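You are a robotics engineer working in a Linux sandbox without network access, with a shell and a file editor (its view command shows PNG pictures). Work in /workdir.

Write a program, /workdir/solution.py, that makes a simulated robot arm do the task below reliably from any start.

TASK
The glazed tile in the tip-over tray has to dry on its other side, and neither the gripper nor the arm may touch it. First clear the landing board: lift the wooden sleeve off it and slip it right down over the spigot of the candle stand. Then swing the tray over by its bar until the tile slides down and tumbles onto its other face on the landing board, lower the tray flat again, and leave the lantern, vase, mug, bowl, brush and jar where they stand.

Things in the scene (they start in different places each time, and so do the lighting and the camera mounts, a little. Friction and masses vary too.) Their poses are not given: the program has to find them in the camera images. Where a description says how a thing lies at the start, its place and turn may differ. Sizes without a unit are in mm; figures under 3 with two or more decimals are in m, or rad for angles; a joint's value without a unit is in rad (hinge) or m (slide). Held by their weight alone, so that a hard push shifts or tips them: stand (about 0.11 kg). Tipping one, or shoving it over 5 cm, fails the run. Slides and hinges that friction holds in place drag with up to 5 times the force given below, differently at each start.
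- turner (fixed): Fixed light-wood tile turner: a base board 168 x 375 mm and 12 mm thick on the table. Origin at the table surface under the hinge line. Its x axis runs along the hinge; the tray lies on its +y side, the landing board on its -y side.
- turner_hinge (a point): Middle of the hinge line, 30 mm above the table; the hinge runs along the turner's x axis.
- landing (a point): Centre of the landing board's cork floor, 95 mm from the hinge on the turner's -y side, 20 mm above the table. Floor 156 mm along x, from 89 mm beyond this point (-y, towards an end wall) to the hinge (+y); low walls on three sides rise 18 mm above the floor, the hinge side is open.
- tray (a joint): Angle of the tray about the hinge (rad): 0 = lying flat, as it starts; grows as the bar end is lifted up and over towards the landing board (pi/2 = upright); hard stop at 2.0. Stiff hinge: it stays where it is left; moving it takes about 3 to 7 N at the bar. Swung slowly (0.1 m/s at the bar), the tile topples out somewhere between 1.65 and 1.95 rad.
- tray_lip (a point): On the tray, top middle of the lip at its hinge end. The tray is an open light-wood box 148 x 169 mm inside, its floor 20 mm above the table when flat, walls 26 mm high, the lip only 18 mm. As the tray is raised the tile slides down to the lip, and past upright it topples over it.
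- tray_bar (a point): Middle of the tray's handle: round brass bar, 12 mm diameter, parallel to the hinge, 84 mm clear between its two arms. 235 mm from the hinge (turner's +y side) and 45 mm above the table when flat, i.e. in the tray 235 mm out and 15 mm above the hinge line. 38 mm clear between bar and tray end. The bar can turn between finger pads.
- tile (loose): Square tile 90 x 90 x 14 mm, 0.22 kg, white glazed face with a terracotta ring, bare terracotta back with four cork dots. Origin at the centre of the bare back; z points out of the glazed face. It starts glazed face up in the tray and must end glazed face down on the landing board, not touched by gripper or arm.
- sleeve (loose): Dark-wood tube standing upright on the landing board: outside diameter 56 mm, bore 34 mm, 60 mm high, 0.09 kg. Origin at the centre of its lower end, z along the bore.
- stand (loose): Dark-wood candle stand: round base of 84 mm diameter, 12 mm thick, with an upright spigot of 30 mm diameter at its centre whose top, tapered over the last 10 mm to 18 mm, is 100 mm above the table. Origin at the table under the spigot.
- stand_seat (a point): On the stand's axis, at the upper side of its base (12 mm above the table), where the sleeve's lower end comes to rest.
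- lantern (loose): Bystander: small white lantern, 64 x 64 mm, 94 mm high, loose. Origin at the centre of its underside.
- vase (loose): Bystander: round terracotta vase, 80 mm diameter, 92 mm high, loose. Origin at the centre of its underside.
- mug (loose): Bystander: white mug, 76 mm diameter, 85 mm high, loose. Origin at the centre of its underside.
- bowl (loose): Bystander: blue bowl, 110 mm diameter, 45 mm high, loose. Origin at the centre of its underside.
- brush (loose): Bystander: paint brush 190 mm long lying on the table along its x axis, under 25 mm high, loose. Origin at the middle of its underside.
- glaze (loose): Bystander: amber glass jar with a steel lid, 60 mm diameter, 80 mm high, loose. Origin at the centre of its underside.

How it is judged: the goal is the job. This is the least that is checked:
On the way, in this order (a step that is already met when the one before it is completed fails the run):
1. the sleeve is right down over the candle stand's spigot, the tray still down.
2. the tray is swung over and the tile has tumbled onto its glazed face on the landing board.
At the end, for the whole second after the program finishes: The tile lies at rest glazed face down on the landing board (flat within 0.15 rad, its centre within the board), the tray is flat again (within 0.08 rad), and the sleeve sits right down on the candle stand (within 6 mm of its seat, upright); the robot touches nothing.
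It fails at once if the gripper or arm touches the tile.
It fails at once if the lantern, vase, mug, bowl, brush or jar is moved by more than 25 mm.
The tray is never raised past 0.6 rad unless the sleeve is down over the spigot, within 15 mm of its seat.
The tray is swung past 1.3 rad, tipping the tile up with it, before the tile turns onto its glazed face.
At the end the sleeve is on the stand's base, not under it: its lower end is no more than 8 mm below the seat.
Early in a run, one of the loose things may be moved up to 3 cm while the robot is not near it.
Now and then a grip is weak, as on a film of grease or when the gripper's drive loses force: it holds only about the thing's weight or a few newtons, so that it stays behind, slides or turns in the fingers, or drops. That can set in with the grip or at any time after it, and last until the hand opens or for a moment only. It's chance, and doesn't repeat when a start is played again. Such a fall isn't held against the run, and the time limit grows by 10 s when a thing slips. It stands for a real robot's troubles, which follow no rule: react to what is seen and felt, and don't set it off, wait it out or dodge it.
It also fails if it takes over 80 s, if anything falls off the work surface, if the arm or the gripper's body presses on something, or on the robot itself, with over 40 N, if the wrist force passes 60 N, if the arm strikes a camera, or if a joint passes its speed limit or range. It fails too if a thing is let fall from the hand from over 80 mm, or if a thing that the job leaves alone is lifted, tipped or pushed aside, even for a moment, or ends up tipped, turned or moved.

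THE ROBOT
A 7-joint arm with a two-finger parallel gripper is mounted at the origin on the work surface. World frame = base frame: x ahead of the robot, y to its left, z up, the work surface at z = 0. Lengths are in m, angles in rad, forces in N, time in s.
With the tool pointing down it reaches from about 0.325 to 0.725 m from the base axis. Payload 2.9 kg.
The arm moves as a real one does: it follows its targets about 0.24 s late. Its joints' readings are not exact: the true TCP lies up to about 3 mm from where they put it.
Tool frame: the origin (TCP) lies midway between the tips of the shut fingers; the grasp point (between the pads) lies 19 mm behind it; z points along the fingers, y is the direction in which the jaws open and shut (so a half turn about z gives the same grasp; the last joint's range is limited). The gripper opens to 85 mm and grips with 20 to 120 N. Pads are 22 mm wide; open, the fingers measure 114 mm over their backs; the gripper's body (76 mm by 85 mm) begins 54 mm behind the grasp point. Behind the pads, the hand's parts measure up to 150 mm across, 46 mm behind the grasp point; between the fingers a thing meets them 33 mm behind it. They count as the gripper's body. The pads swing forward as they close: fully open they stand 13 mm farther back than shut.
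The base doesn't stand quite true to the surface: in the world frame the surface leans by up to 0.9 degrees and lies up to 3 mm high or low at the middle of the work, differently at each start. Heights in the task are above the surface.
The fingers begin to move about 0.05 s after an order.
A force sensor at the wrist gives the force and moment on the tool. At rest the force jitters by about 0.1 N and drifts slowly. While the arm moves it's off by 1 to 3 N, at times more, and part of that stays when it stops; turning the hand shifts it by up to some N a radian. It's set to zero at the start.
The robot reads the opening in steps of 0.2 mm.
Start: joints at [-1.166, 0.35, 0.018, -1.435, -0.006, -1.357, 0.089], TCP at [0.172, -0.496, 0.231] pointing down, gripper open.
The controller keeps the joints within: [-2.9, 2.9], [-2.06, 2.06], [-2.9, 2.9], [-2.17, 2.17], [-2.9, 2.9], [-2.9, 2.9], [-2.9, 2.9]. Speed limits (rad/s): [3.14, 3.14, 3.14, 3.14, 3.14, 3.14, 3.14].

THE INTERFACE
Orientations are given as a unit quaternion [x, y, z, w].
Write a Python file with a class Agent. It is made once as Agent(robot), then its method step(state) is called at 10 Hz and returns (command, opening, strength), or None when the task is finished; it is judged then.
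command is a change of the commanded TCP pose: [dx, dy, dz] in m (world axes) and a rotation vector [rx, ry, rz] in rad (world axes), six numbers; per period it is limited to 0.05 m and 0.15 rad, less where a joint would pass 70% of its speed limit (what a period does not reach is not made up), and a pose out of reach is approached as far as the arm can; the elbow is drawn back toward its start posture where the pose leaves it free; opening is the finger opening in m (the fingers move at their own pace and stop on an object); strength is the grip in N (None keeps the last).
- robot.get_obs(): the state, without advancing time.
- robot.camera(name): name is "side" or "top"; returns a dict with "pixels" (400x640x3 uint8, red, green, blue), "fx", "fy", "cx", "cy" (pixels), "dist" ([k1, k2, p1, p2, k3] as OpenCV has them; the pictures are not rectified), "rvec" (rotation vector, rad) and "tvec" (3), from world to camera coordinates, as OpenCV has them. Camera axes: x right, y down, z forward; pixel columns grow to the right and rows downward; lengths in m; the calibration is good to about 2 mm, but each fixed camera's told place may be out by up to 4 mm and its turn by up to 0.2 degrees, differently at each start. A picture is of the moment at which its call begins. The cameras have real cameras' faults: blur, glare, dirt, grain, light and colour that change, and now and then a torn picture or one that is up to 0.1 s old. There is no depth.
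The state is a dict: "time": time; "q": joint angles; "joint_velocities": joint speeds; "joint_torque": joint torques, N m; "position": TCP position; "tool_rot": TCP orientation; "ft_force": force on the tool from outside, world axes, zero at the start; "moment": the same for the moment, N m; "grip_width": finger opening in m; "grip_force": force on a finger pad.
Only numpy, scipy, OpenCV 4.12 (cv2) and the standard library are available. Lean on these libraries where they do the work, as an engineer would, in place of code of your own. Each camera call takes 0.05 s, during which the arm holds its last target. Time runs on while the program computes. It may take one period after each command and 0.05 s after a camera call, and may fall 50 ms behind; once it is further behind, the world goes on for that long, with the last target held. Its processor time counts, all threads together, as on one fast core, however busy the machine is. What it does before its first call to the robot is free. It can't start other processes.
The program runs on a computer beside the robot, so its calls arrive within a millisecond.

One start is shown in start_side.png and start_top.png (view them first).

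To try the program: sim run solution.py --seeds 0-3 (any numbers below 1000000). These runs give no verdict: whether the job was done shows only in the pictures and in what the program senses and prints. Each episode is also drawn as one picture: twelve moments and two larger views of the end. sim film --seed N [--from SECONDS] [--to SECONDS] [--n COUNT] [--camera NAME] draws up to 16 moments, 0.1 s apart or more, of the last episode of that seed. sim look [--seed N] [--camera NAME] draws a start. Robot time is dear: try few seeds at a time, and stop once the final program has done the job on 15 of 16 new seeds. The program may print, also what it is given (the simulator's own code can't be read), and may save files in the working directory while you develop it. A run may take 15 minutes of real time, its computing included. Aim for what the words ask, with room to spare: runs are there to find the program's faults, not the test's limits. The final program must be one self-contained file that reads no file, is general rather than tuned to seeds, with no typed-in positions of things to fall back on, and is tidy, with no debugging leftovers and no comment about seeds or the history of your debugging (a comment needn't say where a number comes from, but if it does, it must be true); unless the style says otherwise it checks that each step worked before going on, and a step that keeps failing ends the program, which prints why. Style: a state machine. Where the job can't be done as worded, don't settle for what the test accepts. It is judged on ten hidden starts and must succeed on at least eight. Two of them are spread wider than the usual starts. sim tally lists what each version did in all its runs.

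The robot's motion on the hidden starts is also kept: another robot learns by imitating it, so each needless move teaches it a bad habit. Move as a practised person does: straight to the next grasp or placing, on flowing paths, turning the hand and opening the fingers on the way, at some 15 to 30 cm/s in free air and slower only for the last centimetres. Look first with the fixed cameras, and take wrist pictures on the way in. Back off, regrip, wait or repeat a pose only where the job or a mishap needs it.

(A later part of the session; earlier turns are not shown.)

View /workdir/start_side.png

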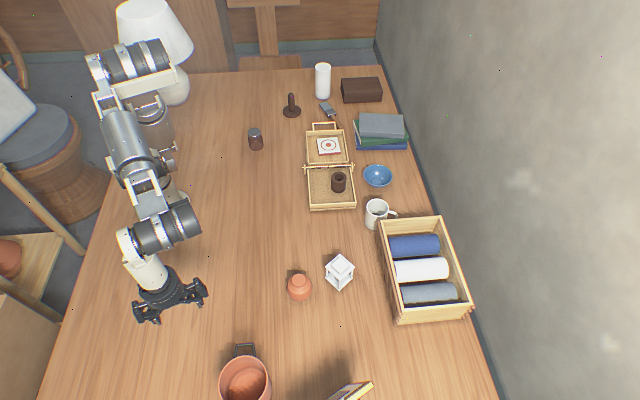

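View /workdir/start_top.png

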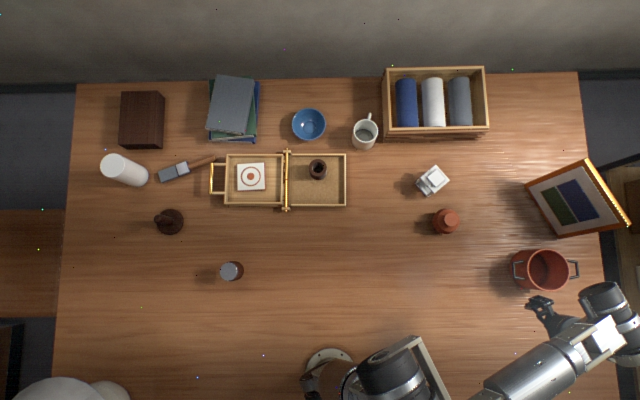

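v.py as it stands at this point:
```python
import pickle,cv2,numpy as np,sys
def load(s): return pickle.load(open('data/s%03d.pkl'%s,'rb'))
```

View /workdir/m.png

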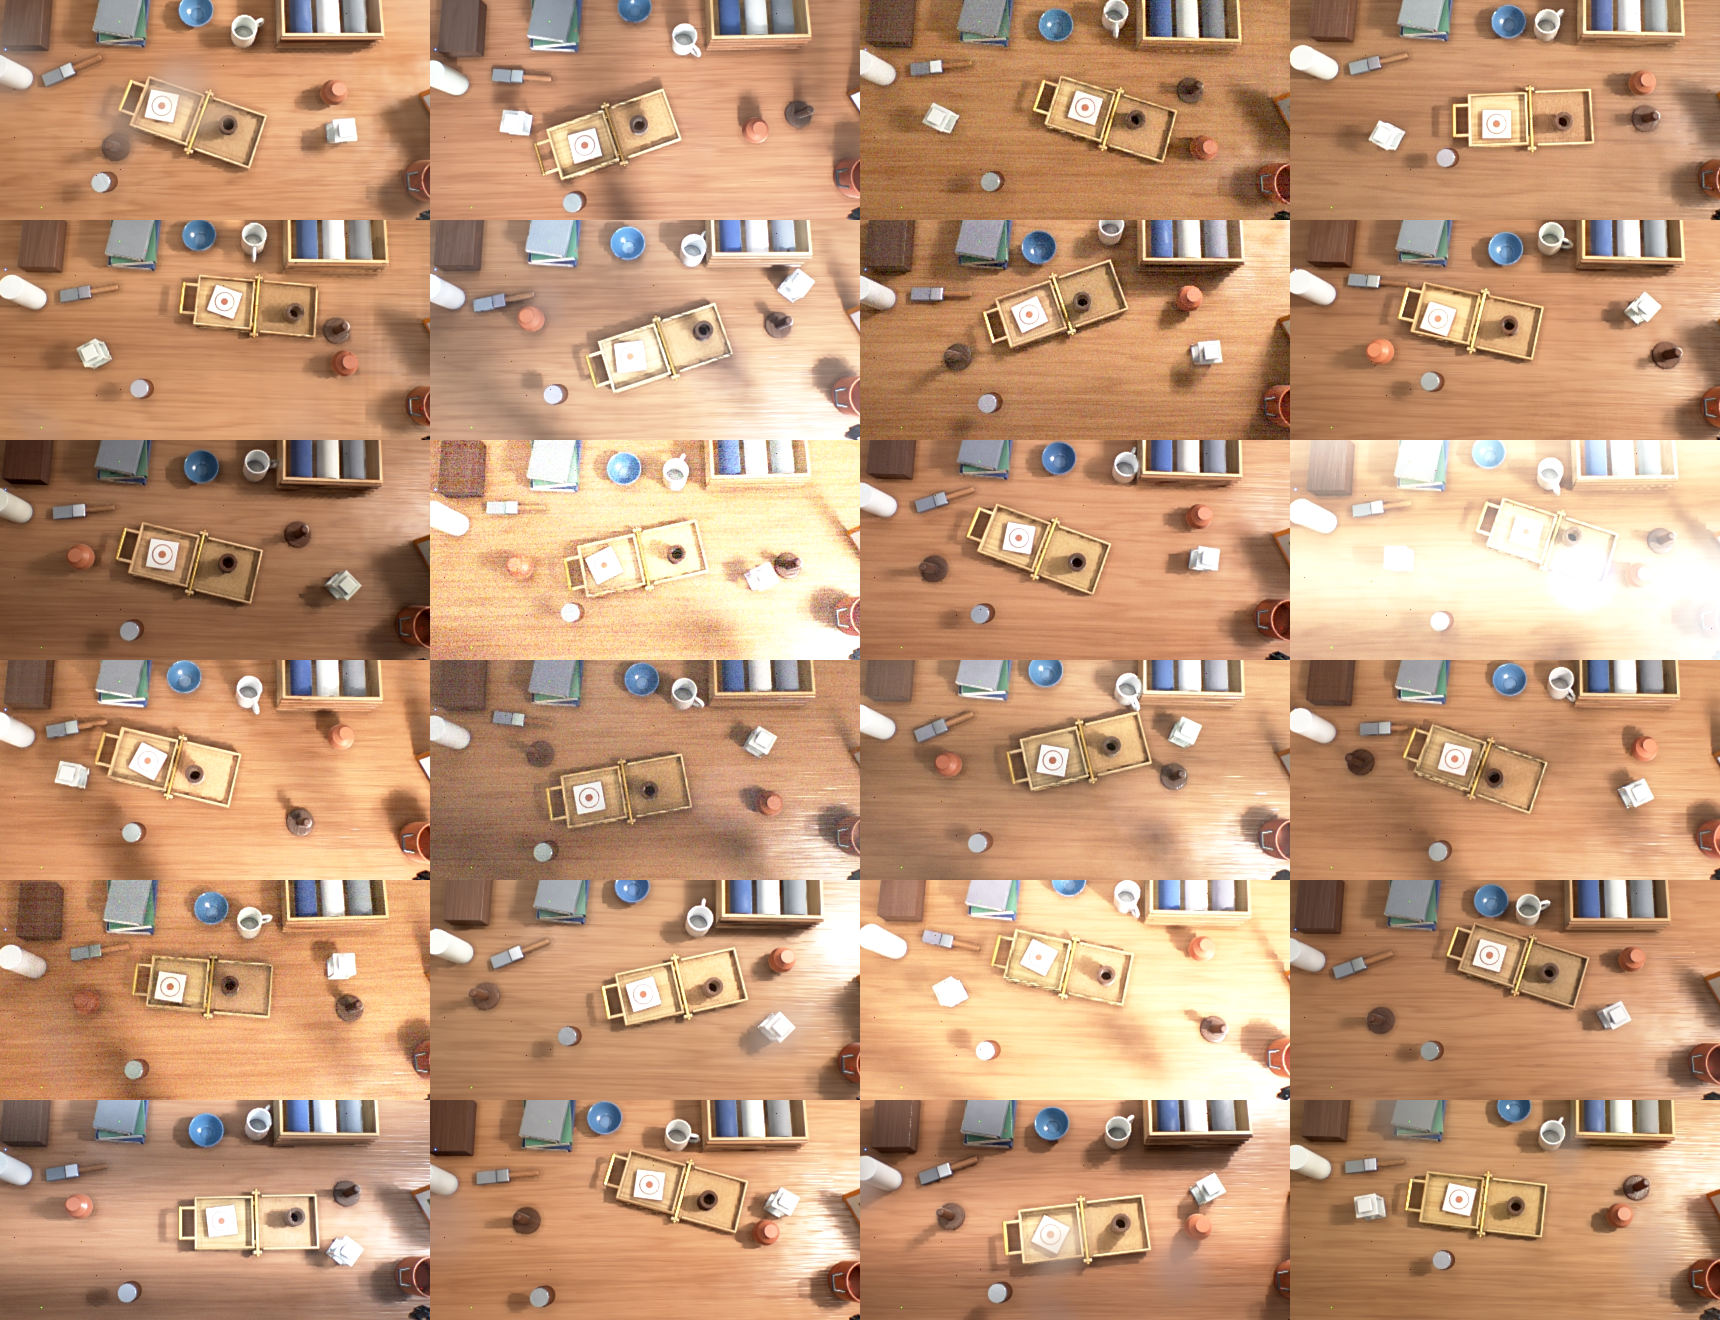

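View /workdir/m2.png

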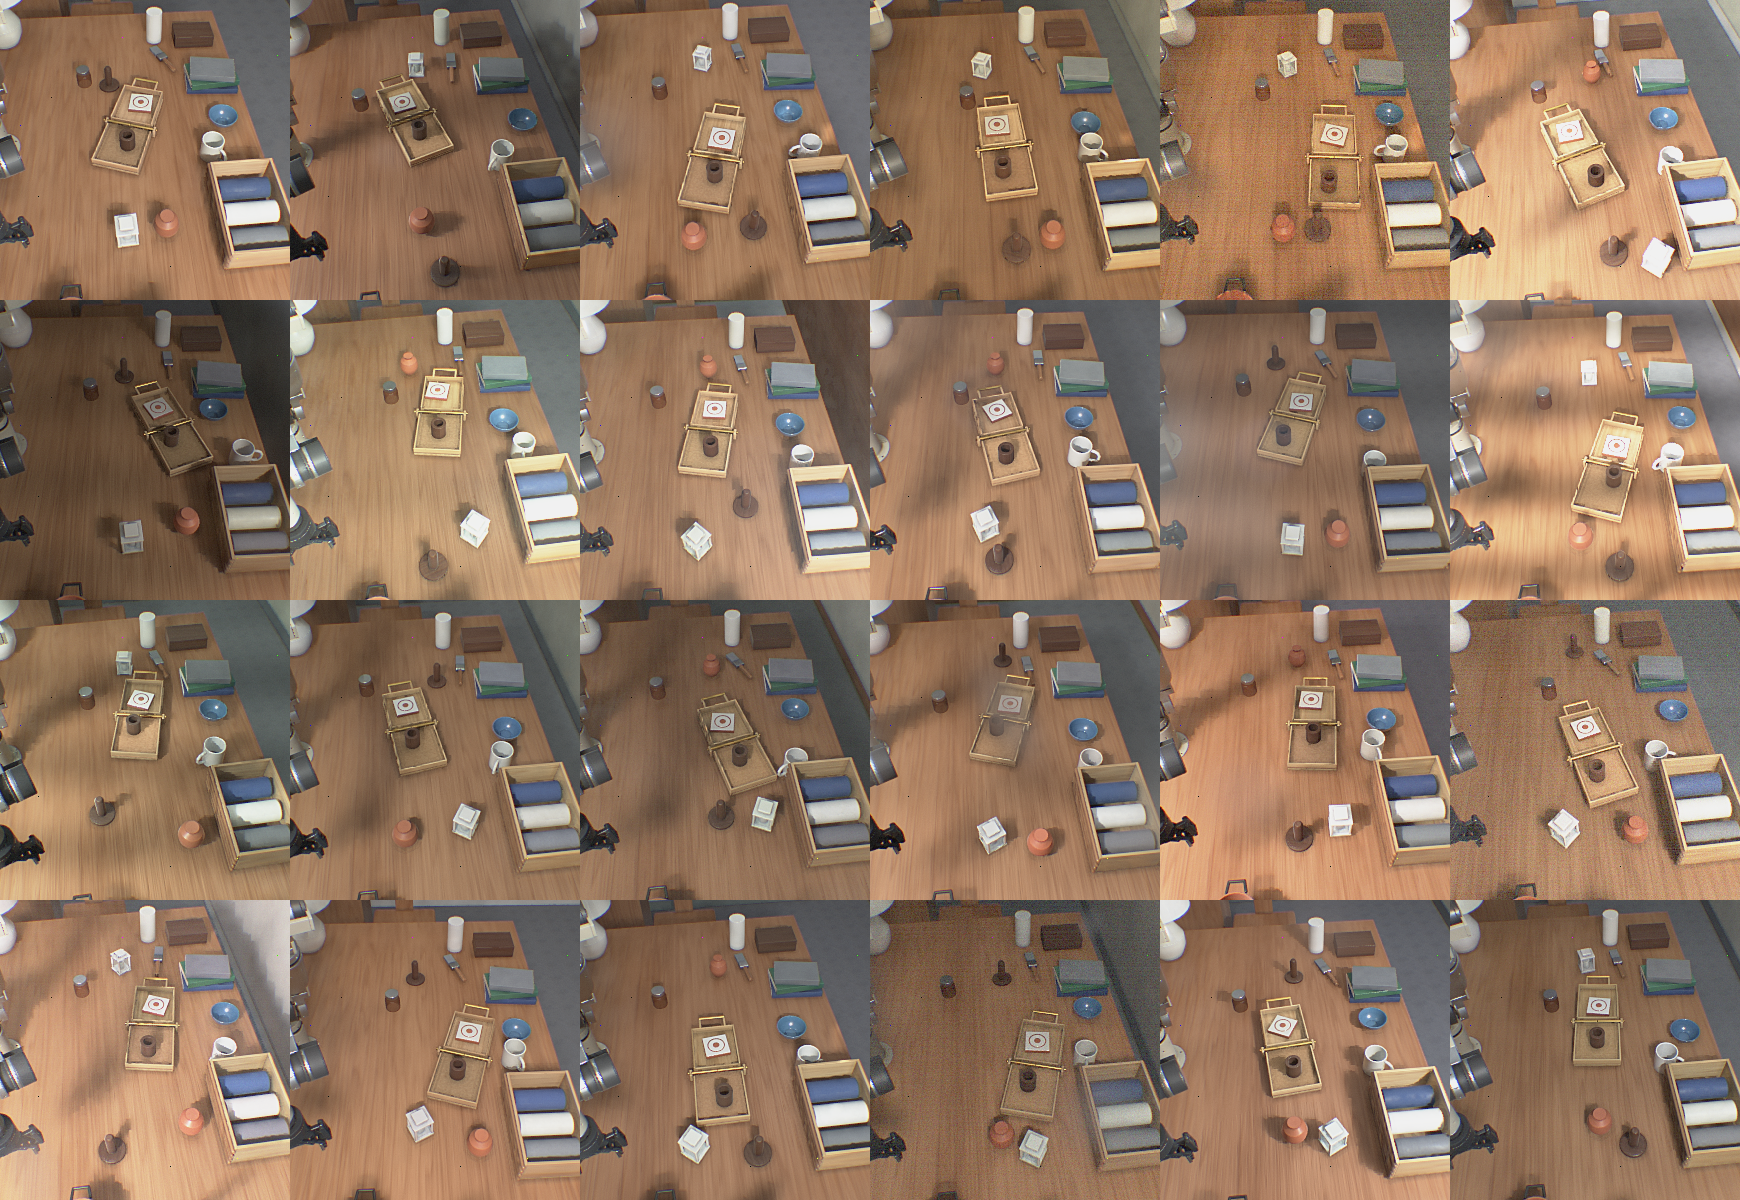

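```bash
cd /workdir; cat > vis.py <<'E'
import cv2
import numpy as np
from scipy.spatial.transform import Rotation

cv2.setNumThreads(1)
UP = np.array([0.0, 0.0, 1.0])

def unit(v):
    return v / np.maximum(np.linalg.norm(v, axis=-1, keepdims=True), 1e-9)

def rot_z(a):
    return Rotation.from_rotvec([0, 0, a]).as_matrix()

class View:
    """One camera's picture (the mean of a few frames) with its calibration."""
    def __init__(self, frames):
        c = frames[0]
        self.R = cv2.Rodrigues(np.asarray(c["rvec"], float))[0]
        self.t = np.asarray(c["tvec"], float)
        self.eye = -self.R.T @ self.t
        self.f = np.array([c["fx"], c["fy"]])
        self.c = np.array([c["cx"], c["cy"]])
        self.dist = c["dist"]
        rgb = sum(f["pixels"].astype(np.float32) for f in frames) / len(frames)
        self.rgb = rgb
        self.log = cv2.log(cv2.GaussianBlur(rgb, (0, 0), 0.7) + 12.0)

    def project(self, points):
        p = points @ self.R.T + self.t
        x, y = p[..., 0] / p[..., 2], p[..., 1] / p[..., 2]
        k1, k2, p1, p2, k3 = self.dist
        r = x * x + y * y
        k = 1 + r * (k1 + r * (k2 + r * k3))
        u = x * k + 2 * p1 * x * y + p2 * (r + 2 * x * x)
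        v = y * k + 2 * p2 * x * y + p1 * (r + 2 * y * y)
        return np.stack([u, v], -1) * self.f + self.c

def sample(image, uv):
    return cv2.remap(image, uv.astype(np.float32), None, cv2.INTER_LINEAR, borderMode=cv2.BORDER_REPLICATE)
E
cat > t1.py <<'E'
from v import *; from vis import *
out=[]
for s in (0,3,4,5,9,11,13,17,21):
  d=load(s); row=[]
  for c in ('top','side'):
    V=View(d[c][:3])
    X,Y=np.meshgrid(np.arange(.8,.25,-.004),np.arange(.55,-.55,-.004),indexing='ij')
    W=sample(V.log,V.project(np.stack([X,Y,0*X+.03],-1)))
    u8=np.clip((W-2.4)*78,0,255).astype('uint8')
    bg=cv2.medianBlur(u8,51)/78+2.4
    D=W-bg
    for F in (-D[...,0]*300, (D[...,2]-D[...,0])*400, (D[...,0]-D[...,1])*800):
      row.append(np.clip(F+60,0,255).astype('uint8'))
  out.append(np.hstack(row))
cv2.imwrite('m.png',np.vstack(out))
E
python3 t1.py
```

View /workdir/m.png

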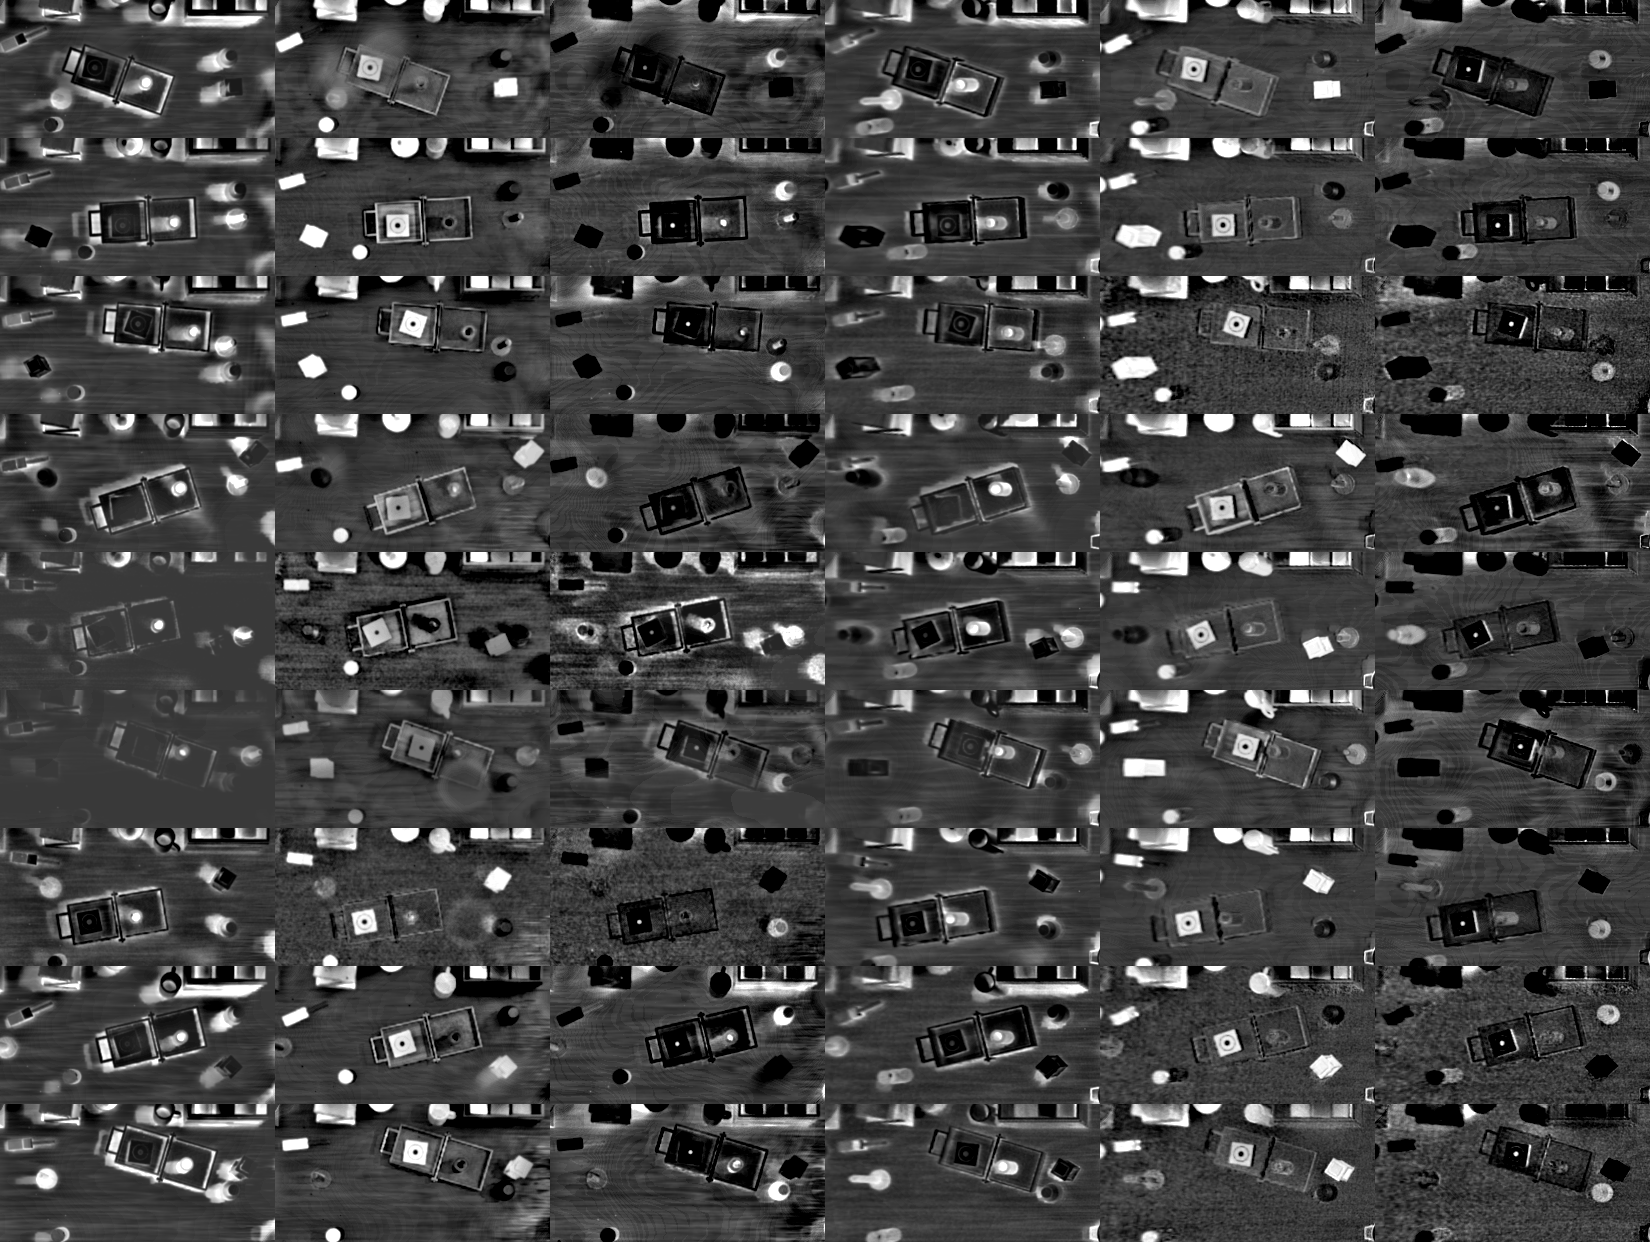

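```bash
cd /workdir; cat >> vis.py <<'E'

def grid(half, step):
    """Square grid of horizontal shifts."""
    a = np.arange(-round(half / step), round(half / step) + 1) * step
    return np.stack(np.meshgrid(a, a, [0.0], indexing="ij"), -1).reshape(-1, 3)

WORK_X, WORK_Y, CELL = (0.15, 0.85), (-0.66, 0.66), 0.005
PLAN = np.stack(np.meshgrid(np.arange(*WORK_X, CELL), np.arange(*WORK_Y, CELL), [0.0], indexing="ij"), -1)[:, :, 0]

def plan(view, image, z):
    return sample(image, view.project(PLAN + z * UP))

def levelled(f, sigma=14, floor=0.01):
    return f / (np.sqrt(cv2.GaussianBlur(f * f, (0, 0), sigma)) + floor)

# (from, to, moves with tray)
RIMS = [((s * .077, .016, .046), (s * .077, .188, .046)) for s in (-1, 1)] + \
       [((-.077, .188, .046), (.077, .188, .046)), ((-.042, .235, .047), (.042, .235, .047))] + \
       [((s * .046, .195, .048), (s * .046, .230, .048)) for s in (-1, 1)]
BOARD = [((s * .081, -.020, .038), (s * .081, -.187, .038)) for s in (-1, 1)] + \
        [((-.081, -.187, .038), (.081, -.187, .038)), ((-.10, 0, .032), (.10, 0, .032))]

def along(lines, step=0.008):
    P, T = [], []
    for a, b in np.array(lines):
        n = max(int(np.linalg.norm(b - a) / step), 2)
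        P.append(a + np.outer((np.arange(n) + .5) / n, b - a)); T.append(np.tile(unit(b - a), (n, 1)))
    return np.vstack(P), np.vstack(T)

def pale(view):
    return view.log[..., 1] * 1.5 - view.log[..., 0] * 0.5

def turner_templates():
    out = []
    P, _ = along(RIMS + BOARD, 0.002)
    for yaw in np.radians(np.arange(-75, 76, 3)):
        t = np.zeros((105, 105), np.float32)
        ij = np.round((P @ rot_z(yaw).T)[:, :2] / CELL).astype(int) + 52
        t[ij[:, 0], ij[:, 1]] = 1
        t = cv2.GaussianBlur(t, (0, 0), 0.7)
        out.append((yaw, t / t.sum()))
    return out

def ridge_score(view, img, P, T, shifts):
    uv = view.project(P)
    t = unit(view.project(P + 1e-3 * T) - uv)
    n = np.stack([-t[:, 1], t[:, 0]], -1) * 2.2
    J = np.stack([view.project(P + 1e-3 * e) - uv for e in np.eye(3)]) * 1e3
    at = uv + np.tensordot(shifts, J, 1)
    r = sample(img, at) - 0.5 * (sample(img, at + n) + sample(img, at - n))
    return (r / (np.abs(r) + 0.25)).mean(1)

def find_turner(views, templates):
    total = 0
    for v in views:
        f = plan(v, pale(v), 0.042)
        total = total + np.clip(levelled(f - cv2.GaussianBlur(f, (0, 0), 2)), -1.5, 1.5)
    best = (-9,)
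    for yaw, t in templates:
        r = cv2.filter2D(total, -1, t, borderType=cv2.BORDER_CONSTANT)
        i = np.unravel_index(r.argmax(), r.shape)
        if r[i] > best[0]: best = (r[i], yaw, PLAN[i])
    P, T = along(RIMS + BOARD)
    res = []
    for v in views:
        img = pale(v)
        _, yaw, c = best
        for half, step, dyaw in ((.010, .002, .02), (.002, .0005, .005)):
            G = grid(half, step)
            yaws = yaw + dyaw * np.arange(-3, 4)
            S = np.array([ridge_score(v, img, P @ rot_z(a).T + c, T @ rot_z(a).T, G) for a in yaws])
            i, j = np.unravel_index(S.argmax(), S.shape)
            yaw, c = yaws[i], c + G[j]
        res.append((c, yaw, S.max()))
    return best, res
E
cat > t2.py <<'E'
from v import *; from vis import *; import time
TT=turner_templates(); acc=[0,0]; RES={}
for s in range(24):
  d=load(s); t=time.time(); V=[View(d[c][:3]) for c in('top','side')]
  b,r=find_turner(V,TT); RES[s]=r
  print(s,'%.2f'%b[0],r[0][0][:2].round(3),((r[1][0]-r[0][0])[:2]*1e3).round(1),'%.3f %.3f'%(r[0][1],r[1][1]-r[0][1]),'%.2f %.2f'%(r[0][2],r[1][2]),'%.2f'%(time.time()-t))
  X,Y=np.meshgrid(np.arange(.13,-.13,-.0004),np.arange(.28,-.24,-.0004),indexing='ij')
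  for k in(0,1):
    acc[k]=acc[k]+sample(V[k].rgb,V[k].project(np.stack([X,Y,0*X+.042],-1)@rot_z(r[k][1]).T+r[k][0]))/24
im=np.vstack(acc).astype('uint8')[...,::-1].copy()
for k in (0,1):
 for p in along(RIMS+BOARD)[0]: cv2.circle(im,(int((.28-p[1])/.0004),int((.13-p[0])/.0004)+k*650),1,(255,0,0),-1)
cv2.imwrite('m.png',im); pickle.dump(RES,open('tur.pkl','wb'))
E
python3 t2.py
```

View /workdir/m.png

```text
0 1.04 [0.483 0.058] [-4.   0.5] -0.339 0.000 0.59 0.56 0.40
1 1.22 [0.443 0.118] [ 2.5 -9.5] 0.314 -0.005 0.57 0.56 0.35
2 1.21 [ 0.494 -0.103] [0. 0.] -0.287 0.005 0.65 0.56 0.38
3 1.31 [ 0.471 -0.044] [ 1.5 -5. ] 0.057 0.000 0.63 0.60 0.39
4 1.10 [ 0.598 -0.102] [0.5 2.5] -0.085 0.000 0.63 0.53 0.39
5 1.33 [ 0.452 -0.05 ] [ 0.  -0.5] 0.304 0.000 0.54 0.53 0.33
6 1.20 [0.603 0.049] [4.5 3.5] 0.344 -0.010 0.67 0.57 0.32
7 1.21 [0.54  0.116] [-0.5  3.5] -0.189 0.000 0.65 0.55 0.30
8 1.48 [0.475 0.057] [ 0. -6.] -0.209 -0.005 0.66 0.54 0.38
9 0.72 [0.497 0.023] [-9.   0.5] 0.192 0.005 0.46 0.49 0.40
10 1.21 [0.496 0.098] [-1.5  8.5] -0.324 0.005 0.65 0.47 0.35
11 1.28 [ 0.541 -0.118] [ 5.  -0.5] -0.329 0.000 0.35 0.55 0.39
12 1.16 [0.523 0.134] [-6.  0.] -0.224 0.005 0.62 0.53 0.37
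13 1.00 [0.446 0.079] [-6.5  1. ] 0.167 0.000 0.61 0.52 0.40
14 1.15 [ 0.553 -0.021] [ 0.5 -6.5] 0.257 -0.005 0.61 0.49 0.39
15 1.13 [0.505 0.108] [-0.5 -4.5] -0.319 0.000 0.58 0.42 0.36
16 1.26 [0.538 0.043] [2.  1.5] -0.105 0.000 0.59 0.52 0.27
17 1.10 [ 0.516 -0.073] [ 3.5 -6.5] 0.234 0.000 0.62 0.60 0.28
18 1.08 [0.564 0.051] [0. 6.] -0.194 0.005 0.50 0.51 0.34
19 0.99 [ 0.604 -0.05 ] [-0.5 -4. ] -0.304 0.000 0.61 0.48 0.40
20 1.35 [ 0.466 -0.128] [ 1.5 -2. ] 0.020 0.000 0.60 0.54 0.40
21 0.74 [ 0.589 -0.113] [-5.5 -6.5] -0.287 -0.005 0.63 0.48 0.40
22 1.56 [0.453 0.002] [-1.   1.5] 0.105 0.000 0.62 0.62 0.41
23 1.07 [0.515 0.08 ] [-6.5 -0.5] -0.095 0.005 0.64 0.51 0.41
```

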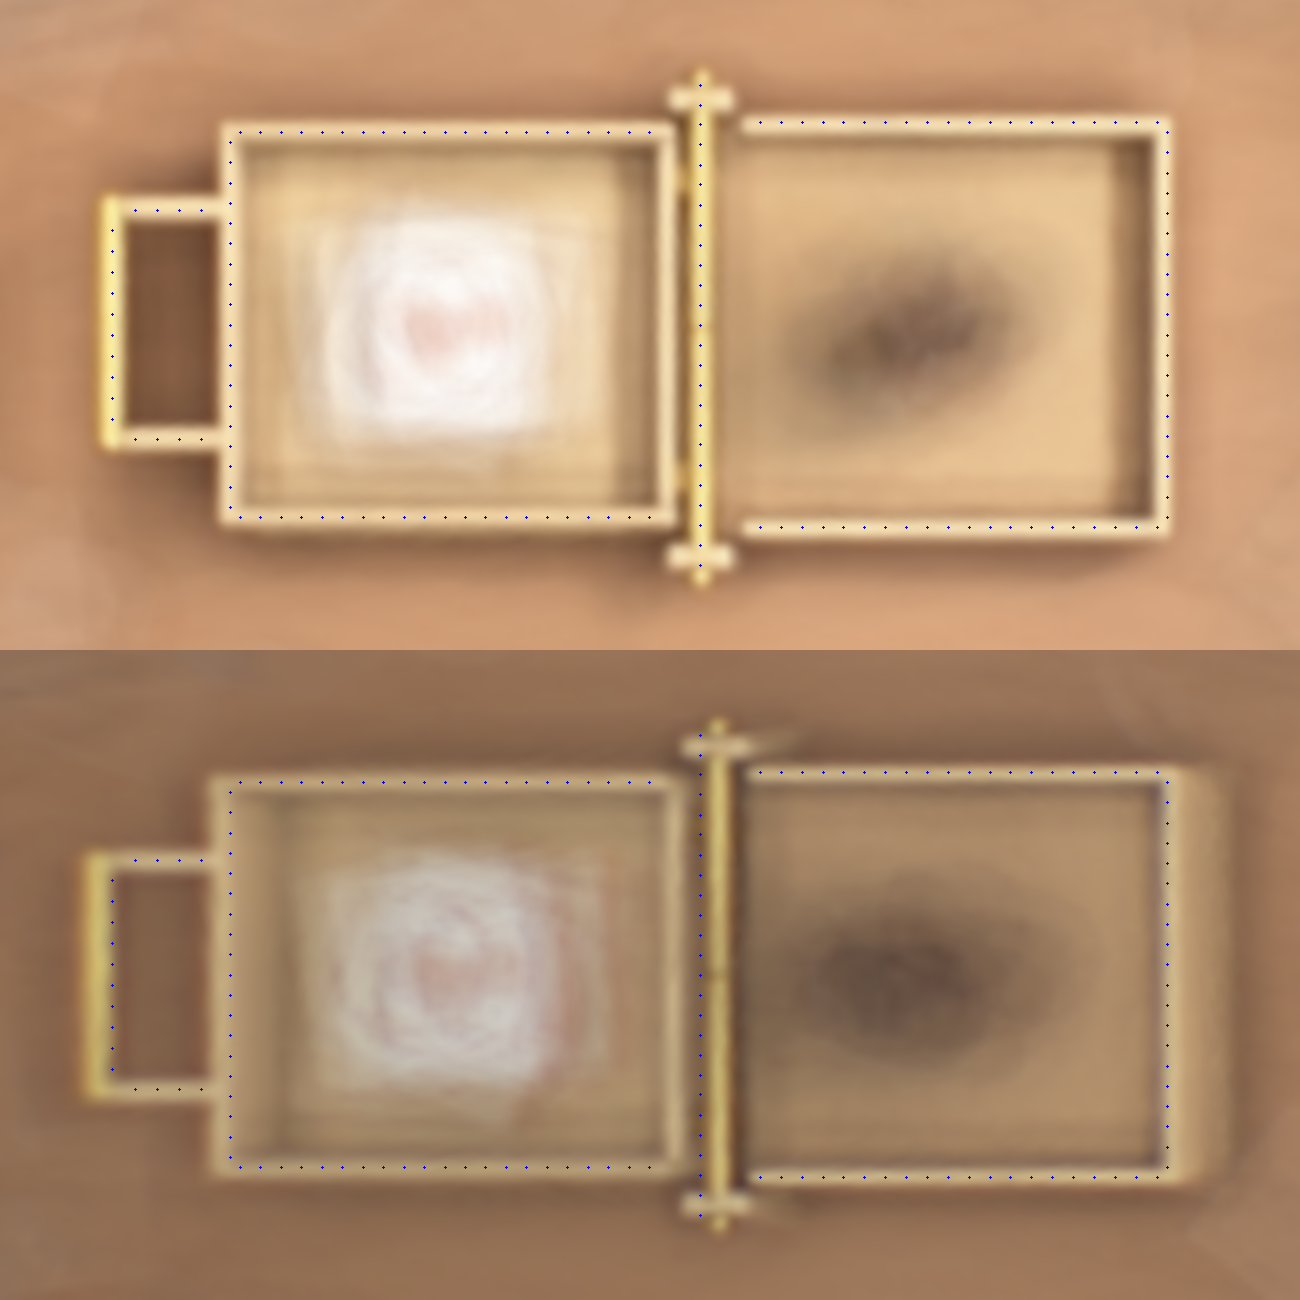

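```bash
cd /workdir; cat >> vis.py <<'E'

def basis(axis):
    a = unit(np.cross(axis, [1, 0, 0] if abs(axis[0]) < 0.8 else [0, 1, 0]))
    return a, np.cross(axis, a)

def outline(view, shape, origin, axis=UP):
    """Silhouette of a stack of cones (z0, r0, z1, r1): pixels, outward normals, 3D points."""
    a, b = basis(axis)
    ang = np.linspace(0, 2 * np.pi, 32, endpoint=False)
    ring = np.outer(np.cos(ang), a) + np.outer(np.sin(ang), b)
    hulls = [cv2.convexHull(view.project(np.vstack([origin + z0 * axis + r0 * ring, origin + z1 * axis + r1 * ring])).astype(np.float32))[:, 0]
             for z0, r0, z1, r1 in shape]
    UV, N = [], []
    for h in hulls:
        closed = np.vstack([h, h[:1]])
        s = np.r_[0, np.cumsum(np.linalg.norm(np.diff(closed, axis=0), axis=1))]
        at = np.linspace(0, s[-1], max(int(s[-1] / 1.5), 8), endpoint=False)
        uv = np.stack([np.interp(at, s, closed[:, k]) for k in (0, 1)], -1)
        t = unit(np.roll(uv, -1, 0) - np.roll(uv, 1, 0))
        n = np.stack([t[:, 1], -t[:, 0]], -1)
        free = [all(o is h or cv2.pointPolygonTest(o, tuple(p), False) < 0 for o in hulls) for p in uv + 0.5 * n]
        UV.append(uv[free]); N.append(n[free])
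    return np.vstack(UV), np.vstack(N)

STAND = [(0, .042, .012, .042), (.012, .015, .090, .015), (.090, .015, .100, .009)]
SLEEVE = [(0, .028, .060, .028)]
VASE = [(0, .027, .04, .040), (.04, .040, .075, .026), (.075, .020, .092, .020)]
LANTERN = [(0, .038, .075, .038), (.075, .025, .094, .02)]
JAR = [(0, .030, .080, .030)]
LID = [(.072, .030, .080, .030)]
MUG = [(0, .038, .085, .038)]

def dark(v): return -0.5 * (v.log[..., 0] + v.log[..., 1])
def white(v): return 1.5 * (v.log[..., 2] - v.log[..., 0])
def red(v): return 3 * (v.log[..., 0] - v.log[..., 1])

def edge_score(view, img, shape, origin, shifts, axis=UP, reach=1.2):
    uv, n = outline(view, shape, origin, axis)
    mid = origin + axis * shape[0][2] / 2
    at = uv + (view.project(mid + shifts) - view.project(mid))[:, None]
    r = sample(img, at - reach * n) - sample(img, at + reach * n)
    t = np.stack([-n[:, 1], n[:, 0]], -1) * reach
    c = sample(img, at - t) - sample(img, at + t)
    return (r / (np.abs(r) + 2 * np.abs(c) + 0.12)).mean(1)

def fit(view, img, shape, origin, half, axis=UP):
    for G, reach in ((grid(half, .003), 1.6), (grid(.0025, .0005), 1.2)):
        S = edge_score(view, img, shape, origin, G, axis, reach)
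        origin = origin + G[S.argmax()]
    return origin, S.max()

def blobs(views, feature, z, radius, count):
    total = 0
    for v in views:
        f = plan(v, feature(v), z)
        s = radius / CELL * 0.55
        total = total + np.clip(cv2.GaussianBlur(f, (0, 0), s) - cv2.GaussianBlur(f, (0, 0), 2.5 * s), -.2, .2)
    total = cv2.GaussianBlur(total, (0, 0), 1.5)
    peaks = np.argwhere((total == cv2.dilate(total, np.ones((9, 9)))) & (total > 0))
    peaks = peaks[np.argsort(-total[tuple(peaks.T)])][:count]
    return PLAN[tuple(peaks.T)]

def search(views, feature, shape, seeds, half=0.021):
    out = []
    imgs = [feature(v) for v in views]
    G = grid(half, .003); n = int(np.sqrt(len(G)))
    for p in seeds:
        S = sum(cv2.dilate(edge_score(v, im, shape, p, G, reach=1.6).reshape(n, n), np.ones((3, 3))) for v, im in zip(views, imgs))
        S = cv2.GaussianBlur(S, (3, 3), 0)
        out.append((S.max() / 2, p + G[S.argmax()]))
    return sorted(out, key=lambda o: -o[0])
E
cat > t3.py <<'E'
from v import *; from vis import *; import time
RES=pickle.load(open('tur.pkl','rb')); rows=[]
for s in range(24):
  d=load(s); t=time.time(); V=[View(d[c][:3]) for c in('top','side')]
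  c,yaw,_=RES[s][0]; R=rot_z(yaw)
  land=c+R@[0,-.095,.02]
  sl=search(V,dark,SLEEVE,[land],.075)[0]
  def off(P): 
    q=(P-c)@R; return P[((abs(q[:,0])>.1)|(abs(q[:,1]-.02)>.22))&(np.hypot(P[:,0],P[:,1])>.3)&(np.hypot(P[:,0],P[:,1])<.82)]
  st=search(V,dark,STAND,off(blobs(V,dark,.01,.042,60))[:14])
  va=search(V,red,VASE,off(blobs(V,red,.045,.04,40))[:6])
  la=search(V,white,LANTERN,off(blobs(V,white,.045,.04,40))[:8])
  ja=search(V,white,LID,off(blobs(V,white,.08,.03,40))[:8])
  fs=[fit(v,dark(v),STAND,st[0][1],.009) for v in V]; fl=[fit(v,dark(v),SLEEVE,sl[1],.009) for v in V]
  dt=(RES[s][1][0]-c)[:2]*1e3
  print(s,'sl %.2f %.2f'%(fl[0][1],fl[1][1]),((fl[1][0]-fl[0][0])[:2]*1e3-dt).round(1),'st',st[0][1][:2].round(2),'r%.2f'%np.hypot(*st[0][1][:2]),'%.2f/%.2f  %.2f %.2f'%(st[0][0],st[1][0],fs[0][1],fs[1][1]),((fs[1][0]-fs[0][0])[:2]*1e3-dt).round(1),'va',[round(float(a[0]),2) for a in va[:2]],'la',[round(float(a[0]),2) for a in la[:4]],[round(float(a[0]),2) for a in ja[:3]],'%.2f'%(time.time()-t))
  im=V[0].rgb.astype('uint8')[...,::-1].copy()
  for sh,p,col in [(SLEEVE,fl[0][0],(0,255,0)),(STAND,fs[0][0],(0,255,0)),(VASE,va[0][1],(255,0,0)),(LID,ja[0][1],(255,0,255))]+[(LANTERN,l[1],(0,0,255)) for l in la[:3]]:
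    for u in outline(V[0],sh,p)[0]: cv2.circle(im,tuple(u.round().astype(int)),0,col)
  rows.append(im[100:320,100:530])
cv2.imwrite('m.png',np.vstack([np.hstack(rows[i:i+4]) for i in range(0,24,4)]))
E
python3 t3.py
```

View /workdir/m.png

```text
0 sl 0.56 0.58 [-1.  -4.5] st [0.4  0.31] r0.51 0.56/0.30  0.50 0.62 [-0.5 -2. ] va [0.51, 0.25] la [0.43, 0.43, 0.43, 0.42] [0.74, 0.38, 0.32] 0.44
1 sl 0.58 0.56 [-1.5  2. ] st [ 0.5  -0.47] r0.69 0.53/0.28  0.59 0.56 [-0.5 -1.5] va [0.51, 0.24] la [0.58, 0.57, 0.3, 0.25] [0.75, 0.46, 0.35] 0.44
2 sl 0.52 0.56 [-3.  -1.5] st [ 0.59 -0.36] r0.69 0.58/0.30  0.59 0.56 [ 0.  -3.5] va [0.59, 0.29] la [0.58, 0.58, 0.58, 0.46] [0.75, 0.37, 0.35] 0.46
3 sl 0.47 0.51 [ 0. -4.] st [ 0.48 -0.4 ] r0.63 0.44/0.31  0.52 0.39 [ 0.5 -2.5] va [0.59, 0.24] la [0.58, 0.57, 0.4, 0.4] [0.72, 0.41, 0.37] 0.42
4 sl 0.50 0.61 [ 0.5 -1. ] st [ 0.53 -0.35] r0.63 0.43/0.29  0.48 0.39 [  1. -10.] va [0.62, 0.29] la [0.44, 0.43, 0.43, 0.43] [0.72, 0.41, 0.39] 0.35
5 sl 0.66 0.73 [ 2. -2.] st [ 0.52 -0.41] r0.66 0.54/0.30  0.59 0.56 [ 2.5 -9.5] va [0.56, 0.29] la [0.45, 0.45, 0.45, 0.45] [0.74, 0.42, 0.4] 0.43
6 sl 0.55 0.52 [ 1.5 -6. ] st [0.44 0.37] r0.57 0.58/0.34  0.56 0.62 [1.5 0. ] va [0.3, 0.3] la [0.38, 0.37, 0.37, 0.37] [0.73, 0.4, 0.39] 0.48
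7 sl 0.55 0.56 [-0.5 -5.5] st [ 0.45 -0.46] r0.64 0.53/0.32  0.59 0.49 [ 1.5 -9. ] va [0.26, 0.26] la [0.42, 0.42, 0.42, 0.42] [0.33, 0.3, 0.3] 0.44
8 sl 0.65 0.59 [-0.5 -1.5] st [ 0.57 -0.26] r0.63 0.59/0.31  0.62 0.58 [ 1.5 -2. ] va [0.28, 0.26] la [0.44, 0.44, 0.44, 0.44] [0.75, 0.42, 0.39] 0.40
9 sl 0.60 0.72 [ 1. -1.] st [ 0.46 -0.43] r0.63 0.52/0.26  0.47 0.60 [ 0.  -3.5] va [0.38, 0.26] la [0.45, 0.45, 0.45, 0.45] [0.68, 0.38, 0.37] 0.45
10 sl 0.64 0.67 [-0.5 -0. ] st [0.42 0.45] r0.62 0.59/0.31  0.62 0.64 [-2.  6.] va [0.55, 0.29] la [0.45, 0.45, 0.45, 0.45] [0.4, 0.28, 0.28] 0.45
11 sl 0.30 0.47 [-0.5  0. ] st [ 0.55 -0.46] r0.72 0.44/0.20  0.40 0.48 [-0.  -5.5] va [0.49, 0.25] la [0.53, 0.49, 0.27, 0.23] [0.66, 0.42, 0.35] 0.42
12 sl 0.54 0.59 [-3.5 -0.5] st [ 0.36 -0.25] r0.44 0.46/0.36  0.45 0.50 [-1.5 -2.5] va [0.28, 0.27] la [0.43, 0.43, 0.43, 0.43] [0.75, 0.42, 0.39] 0.41
13 sl 0.55 0.51 [-2.  -4.5] st [0.57 0.36] r0.67 0.57/0.30  0.52 0.62 [-0.5 -3. ] va [0.6, 0.26] la [0.37, 0.37, 0.37, 0.37] [0.71, 0.45, 0.42] 0.45
14 sl 0.52 0.57 [ 2. -4.] st [ 0.48 -0.3 ] r0.57 0.53/0.30  0.48 0.58 [1. 1.] va [0.63, 0.25] la [0.41, 0.41, 0.41, 0.41] [0.69, 0.45, 0.36] 0.41
15 sl 0.58 0.46 [-1.5 -2.5] st [0.52 0.5 ] r0.72 0.70/0.35  0.70 0.69 [2.  2.5] va [0.54, 0.28] la [0.45, 0.45, 0.45, 0.44] [0.74, 0.44, 0.43] 0.43
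16 sl 0.60 0.64 [ 1. -0.] st [ 0.47 -0.39] r0.61 0.60/0.31  0.60 0.60 [0.5 0.5] va [0.55, 0.29] la [0.53, 0.42, 0.42, 0.42] [0.75, 0.44, 0.37] 0.47
17 sl 0.57 0.58 [ 0.5 -3.5] st [0.48 0.53] r0.72 0.53/0.33  0.49 0.55 [-1.  5.] va [0.57, 0.24] la [0.42, 0.42] [0.71, 0.35, 0.33] 0.42
18 sl 0.43 0.57 [-3. -4.] st [ 0.38 -0.4 ] r0.55 0.49/0.30  0.39 0.58 [-2.5 -9. ] va [0.27, 0.27] la [0.55, 0.55, 0.45, 0.24] [0.72, 0.41, 0.39] 0.48
19 sl 0.51 0.53 [1.5 1.5] st [0.43 0.4 ] r0.58 0.65/0.29  0.62 0.67 [-0.5  3.5] va [0.6, 0.23] la [0.4, 0.4, 0.4, 0.4] [0.75, 0.37, 0.37] 0.46
20 sl 0.61 0.51 [-1.  -3.5] st [ 0.56 -0.42] r0.70 0.55/0.28  0.56 0.53 [1.  1.5] va [0.21, 0.2] la [0.44, 0.44, 0.44, 0.44] [0.72, 0.45, 0.37] 0.49
21 sl 0.73 0.64 [-1.  -0.5] st [0.5  0.37] r0.62 0.66/0.31  0.69 0.67 [ 0.5 -4. ] va [0.63, 0.22] la [0.4, 0.4] [0.72, 0.33, 0.31] 0.41
22 sl 0.56 0.61 [ 1.  -2.5] st [0.5  0.42] r0.65 0.63/0.31  0.61 0.64 [ 0.5 -3.5] va [0.57, 0.26] la [0.41, 0.41, 0.41, 0.41] [0.75, 0.35, 0.34] 0.45
23 sl 0.59 0.70 [0.5 0. ] st [ 0.58 -0.41] r0.71 0.56/0.32  0.57 0.58 [3.  3.5] va [0.65, 0.25] la [0.44, 0.44, 0.44] [0.75, 0.37, 0.36] 0.37
```

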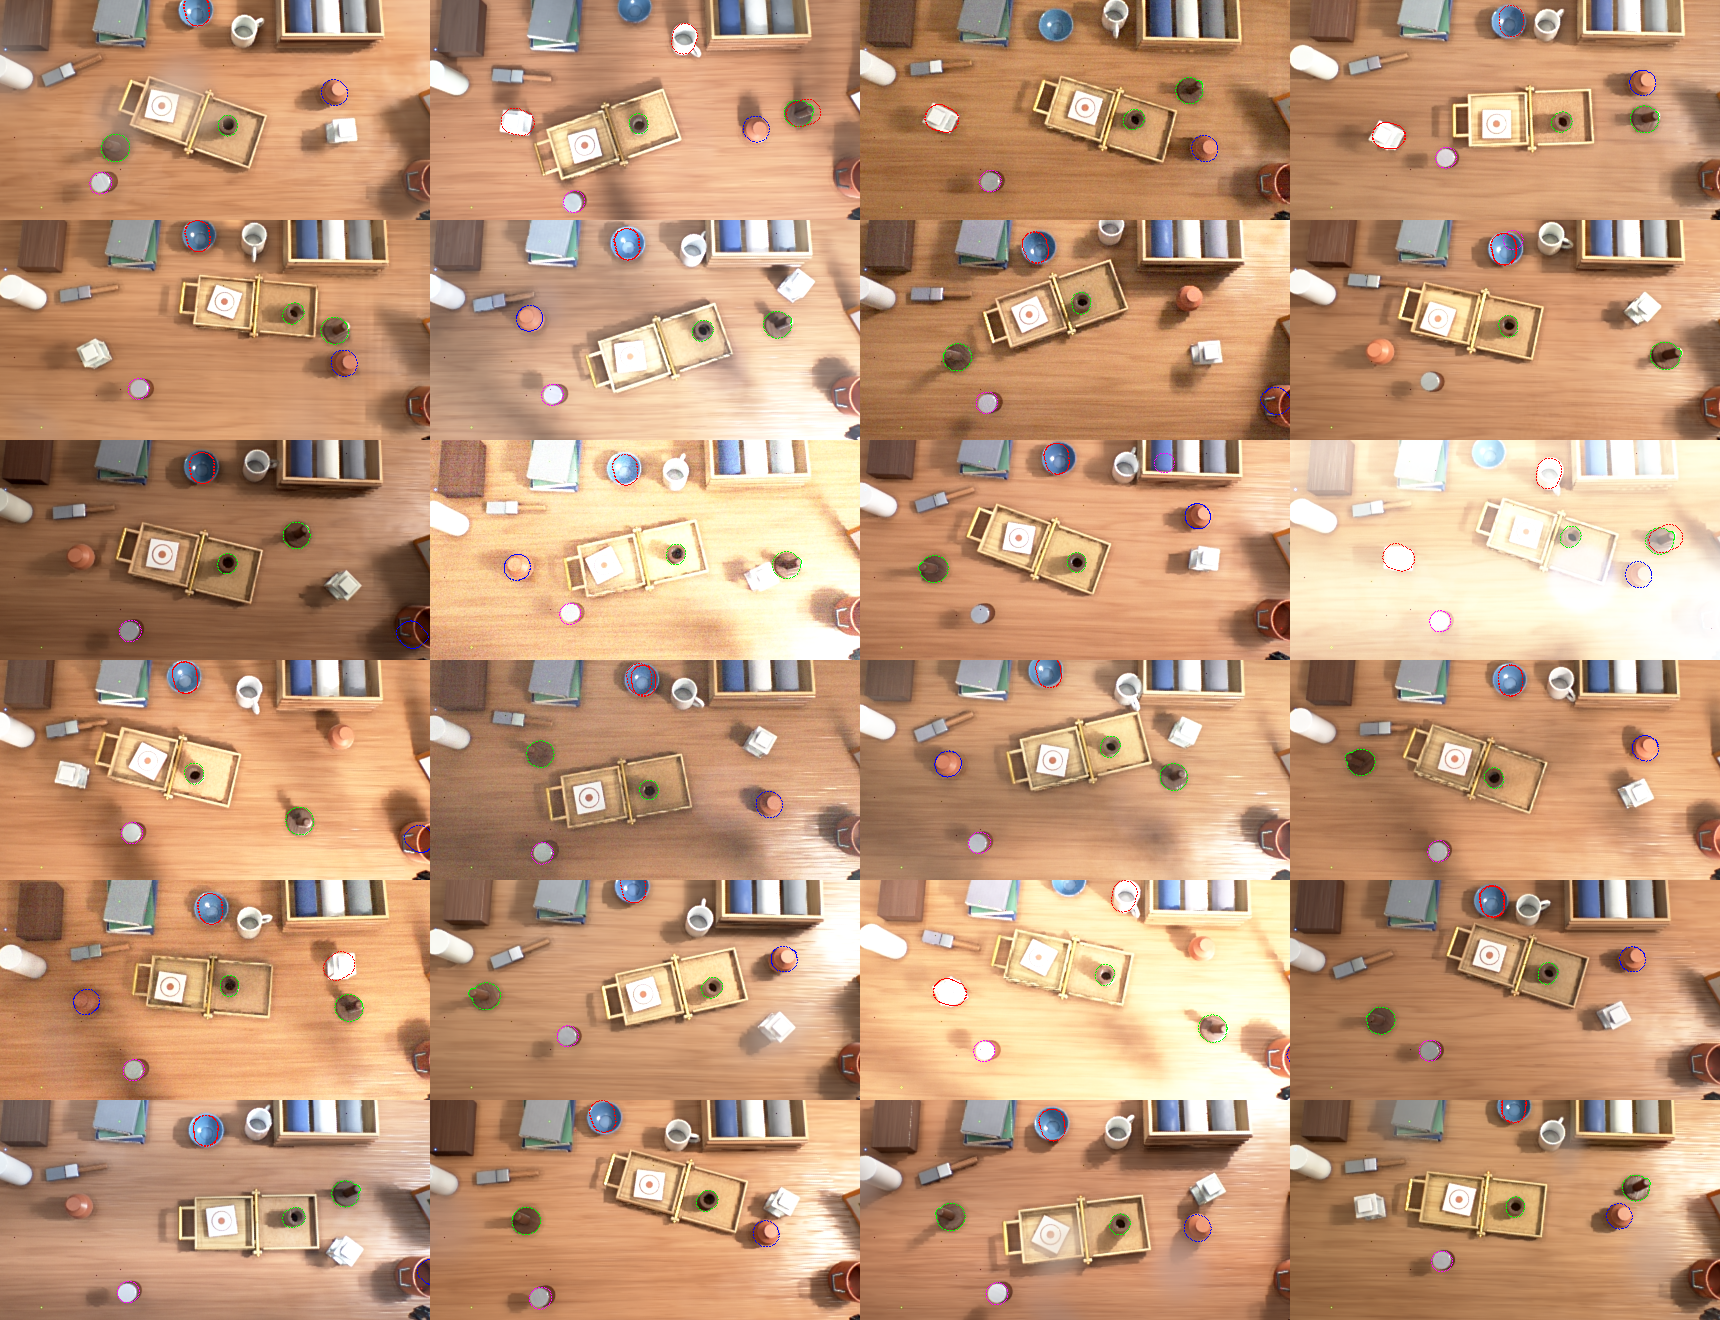

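```bash
cd /workdir; sed -i 's/total = total + np.clip(cv2.GaussianBlur(f, (0, 0), s) - cv2.GaussianBlur(f, (0, 0), 2.5 \* s), -.2, .2)/total = total + np.tanh(5 * (cv2.GaussianBlur(f, (0, 0), s) - cv2.GaussianBlur(f, (0, 0), 2.5 * s)))/' vis.py
cat vis.py > e1.py; cat >> e1.py <<'E'
import pickle,time
def hand(j):
    y=-np.array([np.cos(j),np.sin(j),0]); z=-UP
    return Rotation.from_matrix(np.c_[np.cross(y,z),y,z])
class Agent:
    def __init__(s,robot):
        s.TT=turner_templates(); s.r=robot; s.g=s.run(); s.log=[]; s.pics=[]; s.tag=''; s.o=.085; s.f=40; s.name='/workdir/data/e_%d.pkl'%time.time_ns(); s.p=None
    def step(s,st):
        s.st=st
        if s.p is None: s.p=st['position'].copy(); s.R=Rotation.from_quat(st['tool_rot'])
        try: p,R=next(s.g)
        except StopIteration:
            pickle.dump((s.log,s.pics,s.info),open(s.name,'wb')); print(s.name); return None
        c=np.r_[p-s.p,(R*s.R.inv()).as_rotvec()]; s.p,s.R=p,R
        s.log.append(dict(st,cmd=p,tag=s.tag))
        return c,s.o,s.f
    def go(s,p,R,v,wait=5):
        p0,R0=s.p,s.R; w=(R*R0.inv()).as_rotvec(); n=int(max(np.linalg.norm(p-p0)/v,np.linalg.norm(w)/.8)*10)+3
        for i in range(n):
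            u=(i+1)/n; u=u*u*(3-2*u); yield p0+u*(p-p0),Rotation.from_rotvec(w*u)*R0
        for i in range(wait): yield s.p,s.R
    def snap(s): s.pics.append((s.tag,s.st,[s.r.camera(c) for c in('top','side')]))
    def run(s):
        V=[View([s.r.camera(c) for i in range(2)]) for c in('top','side')]
        b,r=find_turner(V,s.TT); c=r[0][0].copy(); c[0]=(c[0]+r[1][0][0])/2; yaw=r[0][1]; R=rot_z(yaw)
        def both(sh,p):
            f=[fit(v,dark(v),sh,p,.009)[0] for v in V]; return f[0]+(f[1]-f[0])*[.5,.25,0]
        sl=both(SLEEVE,search(V,dark,SLEEVE,[c+R@[0,-.095,.02]],.075)[0][1])
        P=blobs(V,dark,.01,.042,60); q=(P-c)@R; P=P[((abs(q[:,0])>.1)|(abs(q[:,1]-.02)>.22))&(np.hypot(P[:,0],P[:,1])>.3)&(np.hypot(P[:,0],P[:,1])<.82)]
        sd=both(STAND,search(V,dark,STAND,P[:14])[0][1]); s.info=(c,yaw,sl,sd)
        H=hand(.2); s.tag='app'
        yield from s.go(sl+.12*UP,H,.2); s.snap()
        yield from s.go(sl+.04*UP,H,.1); s.tag='close'; s.o=0
        yield from s.go(s.p,H,.1); s.snap(); s.tag='carry'
        yield from s.go(sl+.14*UP,H,.15,0)
        yield from s.go(sd+.155*UP,H,.2); s.snap(); s.tag='ins'
        f0=s.st['ft_force'][2]
        while s.p[2]>.04 and s.st['ft_force'][2]-f0<5: yield s.p-UP*(.004 if s.p[2]>.065 else .001),H
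        s.tag='seat'; yield from s.go(s.p,H,.1,2); s.snap(); s.o=.07; yield from s.go(s.p,H,.1,2)
        s.tag='tobar'; yield from s.go(sd+.15*UP,H,.15,0); s.o=.04
        H=hand(np.pi/2+yaw); h=c+.03*UP
        def bar(a,dr=0): return h+R@[0,(.2355+dr)*np.cos(a+.064),(.2355+dr)*np.sin(a+.064)]-.019*UP
        yield from s.go(bar(0)+.12*UP,H,.2,0); s.snap()
        yield from s.go(bar(0),H,.1); s.tag='cbar'; s.o=0; s.f=60; f0=s.st['ft_force'].copy()
        yield from s.go(s.p,H,.1,7); s.snap(); dr=0
        for k,a in enumerate(np.r_[np.linspace(0,1.95,45),[1.95]*10,np.linspace(1.95,0.02,40),[.02]*5]):
            s.tag='sw%.2f'%a; F=s.st['ft_force']-f0
            dr+=np.clip(F@(R@[0,np.cos(a),np.sin(a)])*3e-5,-.001,.001)
            if np.linalg.norm(F)>45: break
            if k in(20,35,54,75): s.snap()
            yield bar(a,dr),H
        s.o=.04; s.tag='end'; yield from s.go(s.p,H,.1,2); yield from s.go(s.p+.12*UP,H,.15); s.snap()
E
sim run e1.py --seeds 10,8 2>&1 | tail -20
```

```text
seed 10: ran (31.17 s, 0.07 s of it while the program computed)
  peaks (forces smoothed over 0.04 s; joint_speed as a share of its limit): {'wrist_N': 28.92, 'joint_speed': 0.38}
  printed:
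    /workdir/data/e_1799217198239426785.pkl
seed 8: ran (31.59 s, 0.09 s of it while the program computed)
  peaks (forces smoothed over 0.04 s; joint_speed as a share of its limit): {'wrist_N': 39.32, 'joint_speed': 0.24}
  printed:
    /workdir/data/e_1799217198243294014.pkl
seed 8 drawn, picture: /workdir/pics/film_26_8.png
seed 10 drawn, picture: /workdir/pics/film_26_10.png
2 run
```

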